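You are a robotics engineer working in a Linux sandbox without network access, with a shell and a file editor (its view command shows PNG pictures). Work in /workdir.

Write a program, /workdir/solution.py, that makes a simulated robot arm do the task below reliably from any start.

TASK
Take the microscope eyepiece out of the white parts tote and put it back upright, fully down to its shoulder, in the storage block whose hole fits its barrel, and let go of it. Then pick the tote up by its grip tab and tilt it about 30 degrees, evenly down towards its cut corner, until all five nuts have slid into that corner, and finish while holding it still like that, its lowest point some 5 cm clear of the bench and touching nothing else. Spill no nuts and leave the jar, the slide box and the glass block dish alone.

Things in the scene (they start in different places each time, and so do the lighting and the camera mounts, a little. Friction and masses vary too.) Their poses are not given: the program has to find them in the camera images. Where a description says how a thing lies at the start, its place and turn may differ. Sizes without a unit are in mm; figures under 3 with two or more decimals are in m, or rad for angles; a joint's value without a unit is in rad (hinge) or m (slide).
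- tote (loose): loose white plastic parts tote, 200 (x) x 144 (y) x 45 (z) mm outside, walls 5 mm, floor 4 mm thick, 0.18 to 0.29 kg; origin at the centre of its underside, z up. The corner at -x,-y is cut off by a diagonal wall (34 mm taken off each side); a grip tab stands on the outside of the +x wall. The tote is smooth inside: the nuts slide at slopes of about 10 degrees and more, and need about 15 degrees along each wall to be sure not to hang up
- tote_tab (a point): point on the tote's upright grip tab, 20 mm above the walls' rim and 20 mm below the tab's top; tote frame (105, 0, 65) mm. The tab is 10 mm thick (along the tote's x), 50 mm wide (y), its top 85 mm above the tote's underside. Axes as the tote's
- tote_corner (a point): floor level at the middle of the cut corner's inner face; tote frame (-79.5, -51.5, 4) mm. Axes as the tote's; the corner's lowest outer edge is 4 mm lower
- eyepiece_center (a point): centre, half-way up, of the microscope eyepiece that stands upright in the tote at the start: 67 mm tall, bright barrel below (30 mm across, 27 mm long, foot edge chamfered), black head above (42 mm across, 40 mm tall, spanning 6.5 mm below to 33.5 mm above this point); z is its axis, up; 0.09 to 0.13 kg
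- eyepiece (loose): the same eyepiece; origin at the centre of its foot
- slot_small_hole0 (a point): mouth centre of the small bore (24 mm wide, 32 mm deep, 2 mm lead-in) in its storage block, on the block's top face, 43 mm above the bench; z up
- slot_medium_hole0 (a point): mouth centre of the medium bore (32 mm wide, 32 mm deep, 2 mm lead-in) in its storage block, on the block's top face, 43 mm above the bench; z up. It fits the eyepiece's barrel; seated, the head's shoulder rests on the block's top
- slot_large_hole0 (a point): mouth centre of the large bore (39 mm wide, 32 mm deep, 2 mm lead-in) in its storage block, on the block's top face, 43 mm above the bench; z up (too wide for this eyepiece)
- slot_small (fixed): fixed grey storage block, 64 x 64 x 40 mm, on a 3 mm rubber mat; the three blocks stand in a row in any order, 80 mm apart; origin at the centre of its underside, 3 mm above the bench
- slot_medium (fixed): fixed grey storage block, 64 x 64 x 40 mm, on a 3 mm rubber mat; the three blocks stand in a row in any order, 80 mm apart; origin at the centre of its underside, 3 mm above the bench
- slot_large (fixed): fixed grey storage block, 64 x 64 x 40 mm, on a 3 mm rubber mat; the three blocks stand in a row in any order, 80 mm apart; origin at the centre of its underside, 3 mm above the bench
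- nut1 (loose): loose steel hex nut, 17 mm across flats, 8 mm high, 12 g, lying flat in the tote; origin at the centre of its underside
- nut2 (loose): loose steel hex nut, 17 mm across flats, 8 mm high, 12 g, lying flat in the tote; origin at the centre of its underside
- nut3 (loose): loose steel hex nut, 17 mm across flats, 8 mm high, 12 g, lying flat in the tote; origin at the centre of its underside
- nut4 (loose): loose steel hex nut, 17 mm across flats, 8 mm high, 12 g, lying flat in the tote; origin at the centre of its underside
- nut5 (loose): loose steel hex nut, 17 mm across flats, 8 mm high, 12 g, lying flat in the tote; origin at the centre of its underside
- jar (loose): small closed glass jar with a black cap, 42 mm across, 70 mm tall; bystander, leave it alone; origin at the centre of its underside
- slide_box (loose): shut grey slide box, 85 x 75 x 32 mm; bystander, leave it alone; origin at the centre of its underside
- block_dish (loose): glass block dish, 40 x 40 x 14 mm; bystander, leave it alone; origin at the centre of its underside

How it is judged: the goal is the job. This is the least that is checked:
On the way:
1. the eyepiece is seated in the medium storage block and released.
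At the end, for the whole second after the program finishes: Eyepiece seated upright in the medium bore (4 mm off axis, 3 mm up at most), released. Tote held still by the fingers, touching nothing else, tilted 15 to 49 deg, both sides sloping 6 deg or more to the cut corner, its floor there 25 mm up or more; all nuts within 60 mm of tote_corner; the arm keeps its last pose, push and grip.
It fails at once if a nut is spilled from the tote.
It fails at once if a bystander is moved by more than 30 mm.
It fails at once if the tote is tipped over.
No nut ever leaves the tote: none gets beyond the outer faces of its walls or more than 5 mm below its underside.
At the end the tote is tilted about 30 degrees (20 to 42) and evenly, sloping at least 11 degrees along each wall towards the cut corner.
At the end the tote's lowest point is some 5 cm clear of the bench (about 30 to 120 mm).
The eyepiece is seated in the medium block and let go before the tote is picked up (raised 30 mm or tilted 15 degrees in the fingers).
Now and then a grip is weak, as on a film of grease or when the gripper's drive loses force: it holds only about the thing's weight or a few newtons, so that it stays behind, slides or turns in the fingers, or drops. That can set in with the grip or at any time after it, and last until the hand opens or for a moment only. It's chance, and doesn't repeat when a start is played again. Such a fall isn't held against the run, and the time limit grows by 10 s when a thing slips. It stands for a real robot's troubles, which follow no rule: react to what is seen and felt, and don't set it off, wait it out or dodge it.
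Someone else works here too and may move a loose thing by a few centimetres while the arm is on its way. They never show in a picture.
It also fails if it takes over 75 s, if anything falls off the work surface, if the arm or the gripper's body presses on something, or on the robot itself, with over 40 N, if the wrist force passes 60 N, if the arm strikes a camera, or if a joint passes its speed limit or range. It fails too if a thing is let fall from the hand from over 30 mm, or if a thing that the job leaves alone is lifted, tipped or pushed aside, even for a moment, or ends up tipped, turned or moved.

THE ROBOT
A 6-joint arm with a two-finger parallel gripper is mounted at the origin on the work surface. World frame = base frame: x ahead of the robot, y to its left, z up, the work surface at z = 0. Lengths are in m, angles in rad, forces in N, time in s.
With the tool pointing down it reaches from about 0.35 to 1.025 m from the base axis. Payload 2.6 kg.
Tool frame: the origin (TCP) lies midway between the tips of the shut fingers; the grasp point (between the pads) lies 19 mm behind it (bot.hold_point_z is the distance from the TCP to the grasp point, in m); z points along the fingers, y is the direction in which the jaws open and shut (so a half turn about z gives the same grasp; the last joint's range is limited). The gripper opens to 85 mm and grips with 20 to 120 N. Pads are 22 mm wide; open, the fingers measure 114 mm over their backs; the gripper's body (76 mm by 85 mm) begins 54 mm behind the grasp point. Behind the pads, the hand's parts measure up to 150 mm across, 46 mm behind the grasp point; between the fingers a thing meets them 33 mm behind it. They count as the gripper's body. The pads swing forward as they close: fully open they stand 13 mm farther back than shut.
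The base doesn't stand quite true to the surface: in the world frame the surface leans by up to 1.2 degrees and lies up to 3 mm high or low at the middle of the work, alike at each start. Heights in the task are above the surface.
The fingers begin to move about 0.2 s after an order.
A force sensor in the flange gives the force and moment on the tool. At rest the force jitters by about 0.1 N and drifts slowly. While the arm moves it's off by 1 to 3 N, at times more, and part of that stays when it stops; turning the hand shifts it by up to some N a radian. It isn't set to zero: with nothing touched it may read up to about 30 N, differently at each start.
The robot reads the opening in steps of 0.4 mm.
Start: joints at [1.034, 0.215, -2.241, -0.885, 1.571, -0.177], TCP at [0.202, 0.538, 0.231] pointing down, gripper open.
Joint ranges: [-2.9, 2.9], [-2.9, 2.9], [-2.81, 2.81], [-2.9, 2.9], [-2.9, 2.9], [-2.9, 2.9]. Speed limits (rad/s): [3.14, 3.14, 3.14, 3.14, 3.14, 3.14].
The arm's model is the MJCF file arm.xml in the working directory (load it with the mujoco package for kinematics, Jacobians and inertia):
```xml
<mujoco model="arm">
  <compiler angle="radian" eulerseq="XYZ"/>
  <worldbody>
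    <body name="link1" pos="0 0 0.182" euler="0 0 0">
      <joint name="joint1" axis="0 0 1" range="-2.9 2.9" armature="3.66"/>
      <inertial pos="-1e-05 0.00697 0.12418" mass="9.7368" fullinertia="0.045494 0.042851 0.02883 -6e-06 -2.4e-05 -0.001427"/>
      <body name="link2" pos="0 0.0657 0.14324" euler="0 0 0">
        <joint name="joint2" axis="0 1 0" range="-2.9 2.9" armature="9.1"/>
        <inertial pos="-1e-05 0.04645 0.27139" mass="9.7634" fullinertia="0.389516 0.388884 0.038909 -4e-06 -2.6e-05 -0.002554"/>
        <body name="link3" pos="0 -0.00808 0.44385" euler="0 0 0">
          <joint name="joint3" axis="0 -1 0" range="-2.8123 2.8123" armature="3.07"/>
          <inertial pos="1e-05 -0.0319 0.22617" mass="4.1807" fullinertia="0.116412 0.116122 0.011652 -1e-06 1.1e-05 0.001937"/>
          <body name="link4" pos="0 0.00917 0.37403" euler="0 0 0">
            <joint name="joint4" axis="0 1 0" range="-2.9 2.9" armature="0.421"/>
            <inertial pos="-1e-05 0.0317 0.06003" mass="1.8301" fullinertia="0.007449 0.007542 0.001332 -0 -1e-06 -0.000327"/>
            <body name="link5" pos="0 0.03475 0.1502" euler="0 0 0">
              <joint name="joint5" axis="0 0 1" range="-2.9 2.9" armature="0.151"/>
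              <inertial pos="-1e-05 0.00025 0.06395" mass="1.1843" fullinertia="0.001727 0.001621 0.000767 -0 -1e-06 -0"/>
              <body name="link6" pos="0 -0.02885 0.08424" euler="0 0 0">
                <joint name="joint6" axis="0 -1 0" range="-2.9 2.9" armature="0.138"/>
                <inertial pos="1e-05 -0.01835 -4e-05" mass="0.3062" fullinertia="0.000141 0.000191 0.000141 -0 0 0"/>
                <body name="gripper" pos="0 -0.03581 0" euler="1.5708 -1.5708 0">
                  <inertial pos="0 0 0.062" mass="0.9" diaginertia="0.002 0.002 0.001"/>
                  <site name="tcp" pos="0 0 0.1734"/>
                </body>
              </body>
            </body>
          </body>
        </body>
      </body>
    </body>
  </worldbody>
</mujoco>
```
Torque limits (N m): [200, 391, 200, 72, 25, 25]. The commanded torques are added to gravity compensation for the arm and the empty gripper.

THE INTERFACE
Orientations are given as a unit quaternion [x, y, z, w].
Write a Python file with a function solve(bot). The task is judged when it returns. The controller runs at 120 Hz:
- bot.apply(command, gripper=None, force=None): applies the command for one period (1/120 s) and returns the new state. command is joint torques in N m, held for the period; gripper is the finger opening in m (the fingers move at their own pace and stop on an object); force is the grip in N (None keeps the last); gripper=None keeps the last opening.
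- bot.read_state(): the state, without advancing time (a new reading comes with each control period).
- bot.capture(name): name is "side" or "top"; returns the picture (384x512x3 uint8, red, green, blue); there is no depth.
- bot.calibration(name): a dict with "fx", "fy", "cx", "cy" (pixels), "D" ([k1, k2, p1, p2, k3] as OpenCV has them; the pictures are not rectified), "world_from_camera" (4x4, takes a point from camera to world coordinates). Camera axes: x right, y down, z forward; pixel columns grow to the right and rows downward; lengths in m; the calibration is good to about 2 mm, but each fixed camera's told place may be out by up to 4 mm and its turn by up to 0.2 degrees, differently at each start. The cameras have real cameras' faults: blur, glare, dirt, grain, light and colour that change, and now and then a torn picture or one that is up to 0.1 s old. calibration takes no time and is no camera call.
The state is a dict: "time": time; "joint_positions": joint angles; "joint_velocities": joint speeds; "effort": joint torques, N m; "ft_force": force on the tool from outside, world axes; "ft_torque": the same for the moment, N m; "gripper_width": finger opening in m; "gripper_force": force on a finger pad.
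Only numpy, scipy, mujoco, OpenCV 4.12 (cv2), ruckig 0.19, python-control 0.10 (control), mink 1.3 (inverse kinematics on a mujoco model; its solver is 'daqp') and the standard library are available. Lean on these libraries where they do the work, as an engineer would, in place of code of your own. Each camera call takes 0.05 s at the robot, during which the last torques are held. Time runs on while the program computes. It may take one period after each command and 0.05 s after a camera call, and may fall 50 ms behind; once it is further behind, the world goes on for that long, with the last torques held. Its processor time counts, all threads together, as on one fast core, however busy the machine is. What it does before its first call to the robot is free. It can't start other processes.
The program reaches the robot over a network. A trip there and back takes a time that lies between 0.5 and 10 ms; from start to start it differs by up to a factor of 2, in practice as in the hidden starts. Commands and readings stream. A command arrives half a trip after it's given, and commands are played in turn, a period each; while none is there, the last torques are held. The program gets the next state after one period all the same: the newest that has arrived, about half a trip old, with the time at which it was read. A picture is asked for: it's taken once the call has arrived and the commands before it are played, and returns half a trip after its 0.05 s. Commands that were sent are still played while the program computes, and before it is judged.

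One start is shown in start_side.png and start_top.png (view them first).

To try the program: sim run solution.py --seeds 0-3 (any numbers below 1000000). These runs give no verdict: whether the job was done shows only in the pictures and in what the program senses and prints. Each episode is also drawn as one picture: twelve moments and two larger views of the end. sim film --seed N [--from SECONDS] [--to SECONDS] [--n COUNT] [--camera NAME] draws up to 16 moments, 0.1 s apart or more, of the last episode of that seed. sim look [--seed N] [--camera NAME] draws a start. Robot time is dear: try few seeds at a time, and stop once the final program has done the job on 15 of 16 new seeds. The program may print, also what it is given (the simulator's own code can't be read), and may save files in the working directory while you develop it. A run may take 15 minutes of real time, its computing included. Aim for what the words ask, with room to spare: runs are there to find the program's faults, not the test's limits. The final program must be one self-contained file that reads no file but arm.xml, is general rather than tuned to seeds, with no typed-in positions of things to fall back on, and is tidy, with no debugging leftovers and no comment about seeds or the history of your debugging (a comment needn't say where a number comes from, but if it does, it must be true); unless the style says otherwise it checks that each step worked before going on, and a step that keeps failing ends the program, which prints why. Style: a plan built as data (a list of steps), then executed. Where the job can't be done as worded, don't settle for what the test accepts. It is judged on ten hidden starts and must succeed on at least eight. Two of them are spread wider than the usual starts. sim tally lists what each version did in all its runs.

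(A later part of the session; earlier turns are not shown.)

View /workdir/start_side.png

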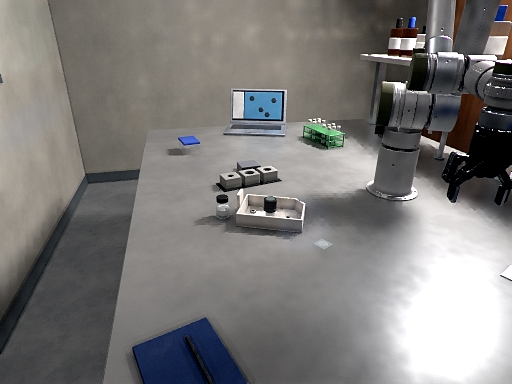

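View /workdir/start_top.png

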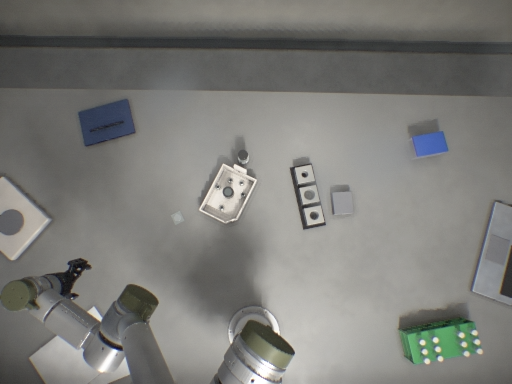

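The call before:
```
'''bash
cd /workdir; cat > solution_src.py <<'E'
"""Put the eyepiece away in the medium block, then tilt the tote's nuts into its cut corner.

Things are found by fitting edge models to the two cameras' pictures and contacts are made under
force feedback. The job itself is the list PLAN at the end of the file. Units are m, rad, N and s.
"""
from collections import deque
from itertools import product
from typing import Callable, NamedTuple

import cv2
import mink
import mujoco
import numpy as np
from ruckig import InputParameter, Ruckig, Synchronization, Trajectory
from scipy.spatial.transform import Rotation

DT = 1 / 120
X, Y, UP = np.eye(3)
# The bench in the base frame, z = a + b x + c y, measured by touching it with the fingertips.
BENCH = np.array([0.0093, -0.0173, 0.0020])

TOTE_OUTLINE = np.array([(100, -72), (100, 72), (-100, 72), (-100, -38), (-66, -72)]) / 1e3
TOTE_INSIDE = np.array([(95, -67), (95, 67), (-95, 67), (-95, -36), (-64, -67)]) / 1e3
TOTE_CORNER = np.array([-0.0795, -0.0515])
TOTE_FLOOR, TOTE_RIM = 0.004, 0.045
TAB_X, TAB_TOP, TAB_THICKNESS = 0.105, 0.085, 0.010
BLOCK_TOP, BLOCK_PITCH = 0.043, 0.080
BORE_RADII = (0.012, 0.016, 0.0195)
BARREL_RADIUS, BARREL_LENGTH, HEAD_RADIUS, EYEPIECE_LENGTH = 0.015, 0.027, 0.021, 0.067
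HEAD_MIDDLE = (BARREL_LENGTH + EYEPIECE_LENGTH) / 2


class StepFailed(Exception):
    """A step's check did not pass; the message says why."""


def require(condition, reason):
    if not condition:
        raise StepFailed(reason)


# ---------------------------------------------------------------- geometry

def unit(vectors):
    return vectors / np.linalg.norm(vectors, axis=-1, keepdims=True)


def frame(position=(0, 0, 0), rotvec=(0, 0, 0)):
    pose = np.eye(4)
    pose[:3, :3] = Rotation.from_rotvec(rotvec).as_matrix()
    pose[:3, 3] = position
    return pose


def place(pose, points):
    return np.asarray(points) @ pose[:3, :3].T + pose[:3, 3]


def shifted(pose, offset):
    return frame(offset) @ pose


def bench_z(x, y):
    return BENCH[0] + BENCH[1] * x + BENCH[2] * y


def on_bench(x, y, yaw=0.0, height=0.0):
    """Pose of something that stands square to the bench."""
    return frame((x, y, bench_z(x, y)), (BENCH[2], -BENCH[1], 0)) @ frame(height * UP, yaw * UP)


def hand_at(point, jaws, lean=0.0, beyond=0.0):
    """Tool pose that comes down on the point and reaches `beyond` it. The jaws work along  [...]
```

View /tmp/c.png

```text
  tote 0.77 [0.5062 0.1098] -1
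  eyepiece 0.95 [0.5327 0.1123 0.0043]
  tote 0.76 [0.5086 0.1092] -1
  fallen [(np.float64(0.46), array([ 0.536, -0.077, -0.   ]), array([ 0.02, -0.  ,  1.  ])), (np.float64(0.76), array([ 0.542, -0.031,  0.021]), array([-0.01, -1.  , -0.  ])), (np.float64(0.42), array([0.582, 0.151, 0.004]), array([ 0.02, -0.  ,  1.  ])), (np.float64(0.42), array([0.629, 0.151, 0.024]), array([-0.99,  0.12,  0.02]))]
  eyepiece 0.76 [ 0.5422 -0.0312  0.0209]
0.5466906740000002 [(0.042, 0.06, True), (0.042, 0.06, True), (0.042, 0.06, True), (0.042, 0.06, True), (0.042, 0.06, True), (0.042, 0.054000000000000006, False), (0.042, 0.052000000000000005, False), (0.03, 0.041999999999999996, False), (0.03, 0.038, False)]
  tote 0.68 [0.4619 0.2775] 149
  eyepiece 0.92 [0.4986 0.2688 0.0052]
  tote 0.69 [0.4625 0.2784] 149
  fallen [(np.float64(0.34), array([0.537, 0.259, 0.005]), array([ 0.02, -0.  ,  1.  ])), (np.float64(0.33), array([0.494, 0.262, 0.026]), array([ 1.  , -0.07, -0.02])), (np.float64(0.45), array([0.531, 0.282, 0.005]), array([ 0.02, -0.  ,  1.  ])), (np.float64(0.36), array([0.513, 0.245, 0.026]), array([ 0.48,  0.88, -0.01]))]
  eyepiece 0.45 [0.5307 0.2815 0.0047]
0.5444192470000004 []
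  tote 0.79 [0.5416 0.1868] 161
  eyepiece 0.65 [0.5397 0.1995 0.0044]
  tote 0.8 [0.5438 0.1859] 161
  fallen [(np.float64(0.43), array([0.468, 0.185, 0.006]), array([ 0.02, -0.  ,  1.  ])), (np.float64(0.56), array([0.438, 0.165, 0.027]), array([ 0.87,  0.49, -0.01])), (np.float64(-0.19), array([0.479, 0.15 , 0.005]), array([ 0.02, -0.  ,  1.  ])), (np.float64(0.18), array([0.523, 0.177, 0.026]), array([-0.76, -0.64,  0.01]))]
  eyepiece 0.56 [0.4381 0.1648 0.0271]
0.5495832869999999 []
  tote 0.74 [0.5263 0.0873] -95
  eyepiece 0.89 [0.5235 0.1076 0.0045]
  tote 0.72 [0.5256 0.0875] -95
  fallen [(np.float64(0.34), array([ 0.516, -0.265, -0.   ]), array([ 0.02, -0.  ,  1.  ])), (np.float64(0.5), array([ 0.489, -0.233,  0.021]), array([ 0.59, -0.81, -0.01])), (np.float64(0.13), array([0.497, 0.006, 0.005]), array([ 0.02, -0.  ,  1.  ])), (np.float64(0.5), array([0.461, 0.025, 0.026]), array([ 0.87, -0.5 , -0.02]))]
  eyepiece 0.5 [0.4607 0.0254 0.0264]
0.5885458319999994 [(0.042, 0.06, True), (0.042, 0.06, True), (0.042, 0.06, True), (0.042, 0.06, True), (0.042, 0.06, True), (0.042, 0.054000000000000006, False)]
  tote 0.76 [0.599  0.0822] 67
  eyepiece 0.95 [0.6063 0.0529 0.0029]
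  tote 0.79 [0.601  0.0789] 67
  fallen [(np.float64(0.15), array([0.528, 0.031, 0.004]), array([ 0.02, -0.  ,  1.  ])), (np.float64(0.4), array([0.519, 0.068, 0.025]), array([ 0.39, -0.92, -0.01])), (np.float64(0.2), array([0.561, 0.033, 0.004]), array([ 0.02, -0.  ,  1.  ])), (np.float64(0.43), array([0.564, 0.076, 0.025]), array([ 0.01, -1.  , -0.  ]))]
  eyepiece 0.43 [0.5638 0.0758 0.0247]
the eyepiece is not to be seen
0.556897846 [(0.042, 0.06, True), (0.042, 0.06, True), (0.042, 0.06, True), (0.042, 0.06, True), (0.042, 0.06, True), (0.042, 0.054000000000000006, False), (0.042, 0.052000000000000005, False), (0.03, 0.041999999999999996, False), (0.03, 0.038, False)]
  tote 0.88 [0.5352 0.0673] -3
  eyepiece 0.71 [0.5676 0.0795 0.0036]
  tote 0.86 [0.537  0.0669] -3
  fallen [(np.float64(0.46), array([0.602, 0.032, 0.003]), array([ 0.02, -0.  ,  1.  ])), (np.float64(0.64), array([0.57 , 0.068, 0.025]), array([ 0.75, -0.66, -0.01])), (np.float64(0.07), array([0.606, 0.015, 0.003]), array([ 0.02, -0.  ,  1.  ])), (np.float64(0.54), array([0.611, 0.064, 0.024]), array([ 0.05, -1.  , -0.  ]))]
  eyepiece 0.64 [0.5696 0.0684 0.0246]
0.48818210300000153 [(0.042, 0.052000000000000005, False), (0.03, 0.041999999999999996, False), (0.03, 0.038, False)]
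  tote 0.58 [0.5437 0.2023] 2
  eyepiece 0.95 [0.5315 0.1853 0.0045]
  tote 0.57 [0.5436 0.2021] 2
  fallen [(np.float64(0.38), array([ 0.502, -0.204,  0.   ]), array([ 0.02, -0.  ,  1.  ])), (np.float64(0.47), array([ 0.459, -0.209,  0.022]), array([ 1.  , -0.  , -0.02])), (np.float64(0.16), array([ 0.505, -0.184,  0.   ]), array([ 0.02, -0.  ,  1.  ])), (np.float64(0.41), array([ 0.51 , -0.226,  0.021]), array([-0.,  1.,  0.]))]
  eyepiece 0.47 [ 0.4587 -0.2085  0.022 ]
0.554255337999999 [(0.042, 0.06, True), (0.042, 0.06, True), (0.042, 0.06, True), (0.042, 0.06, True), (0.042, 0.06, True), (0.042, 0.054000000000000006, False), (0.042, 0.052000000000000005, False), (0.03, 0.041999999999999996, False), (0.03, 0.038, False)]
  tote 0.79 [0.4857 0.1956] -38
  eyepiece 0.92 [0.4672 0.2092 0.0056]
  tote 0.83 [0.4872 0.1952] -38
  fallen [(np.float64(0.61), array([0.519, 0.214, 0.005]), array([ 0.02, -0.  ,  1.  ])), (np.float64(0.82), array([0.481, 0.194, 0.026]), array([ 0.88,  0.48, -0.01])), (np.float64(0.11), array([0.476, 0.135, 0.005]), array([ 0.02, -0.  ,  1.  ])), (np.float64(0.41), array([0.514, 0.161, 0.026]), array([-0.78, -0.62,  0.01]))]
  eyepiece 0.82 [0.4807 0.1942 0.0264]
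0.5455621260000001 [(0.042, 0.054000000000000006, False), (0.042, 0.052000000000000005, False), (0.03, 0.041999999999999996, False), (0.03, 0.038, False)]
```

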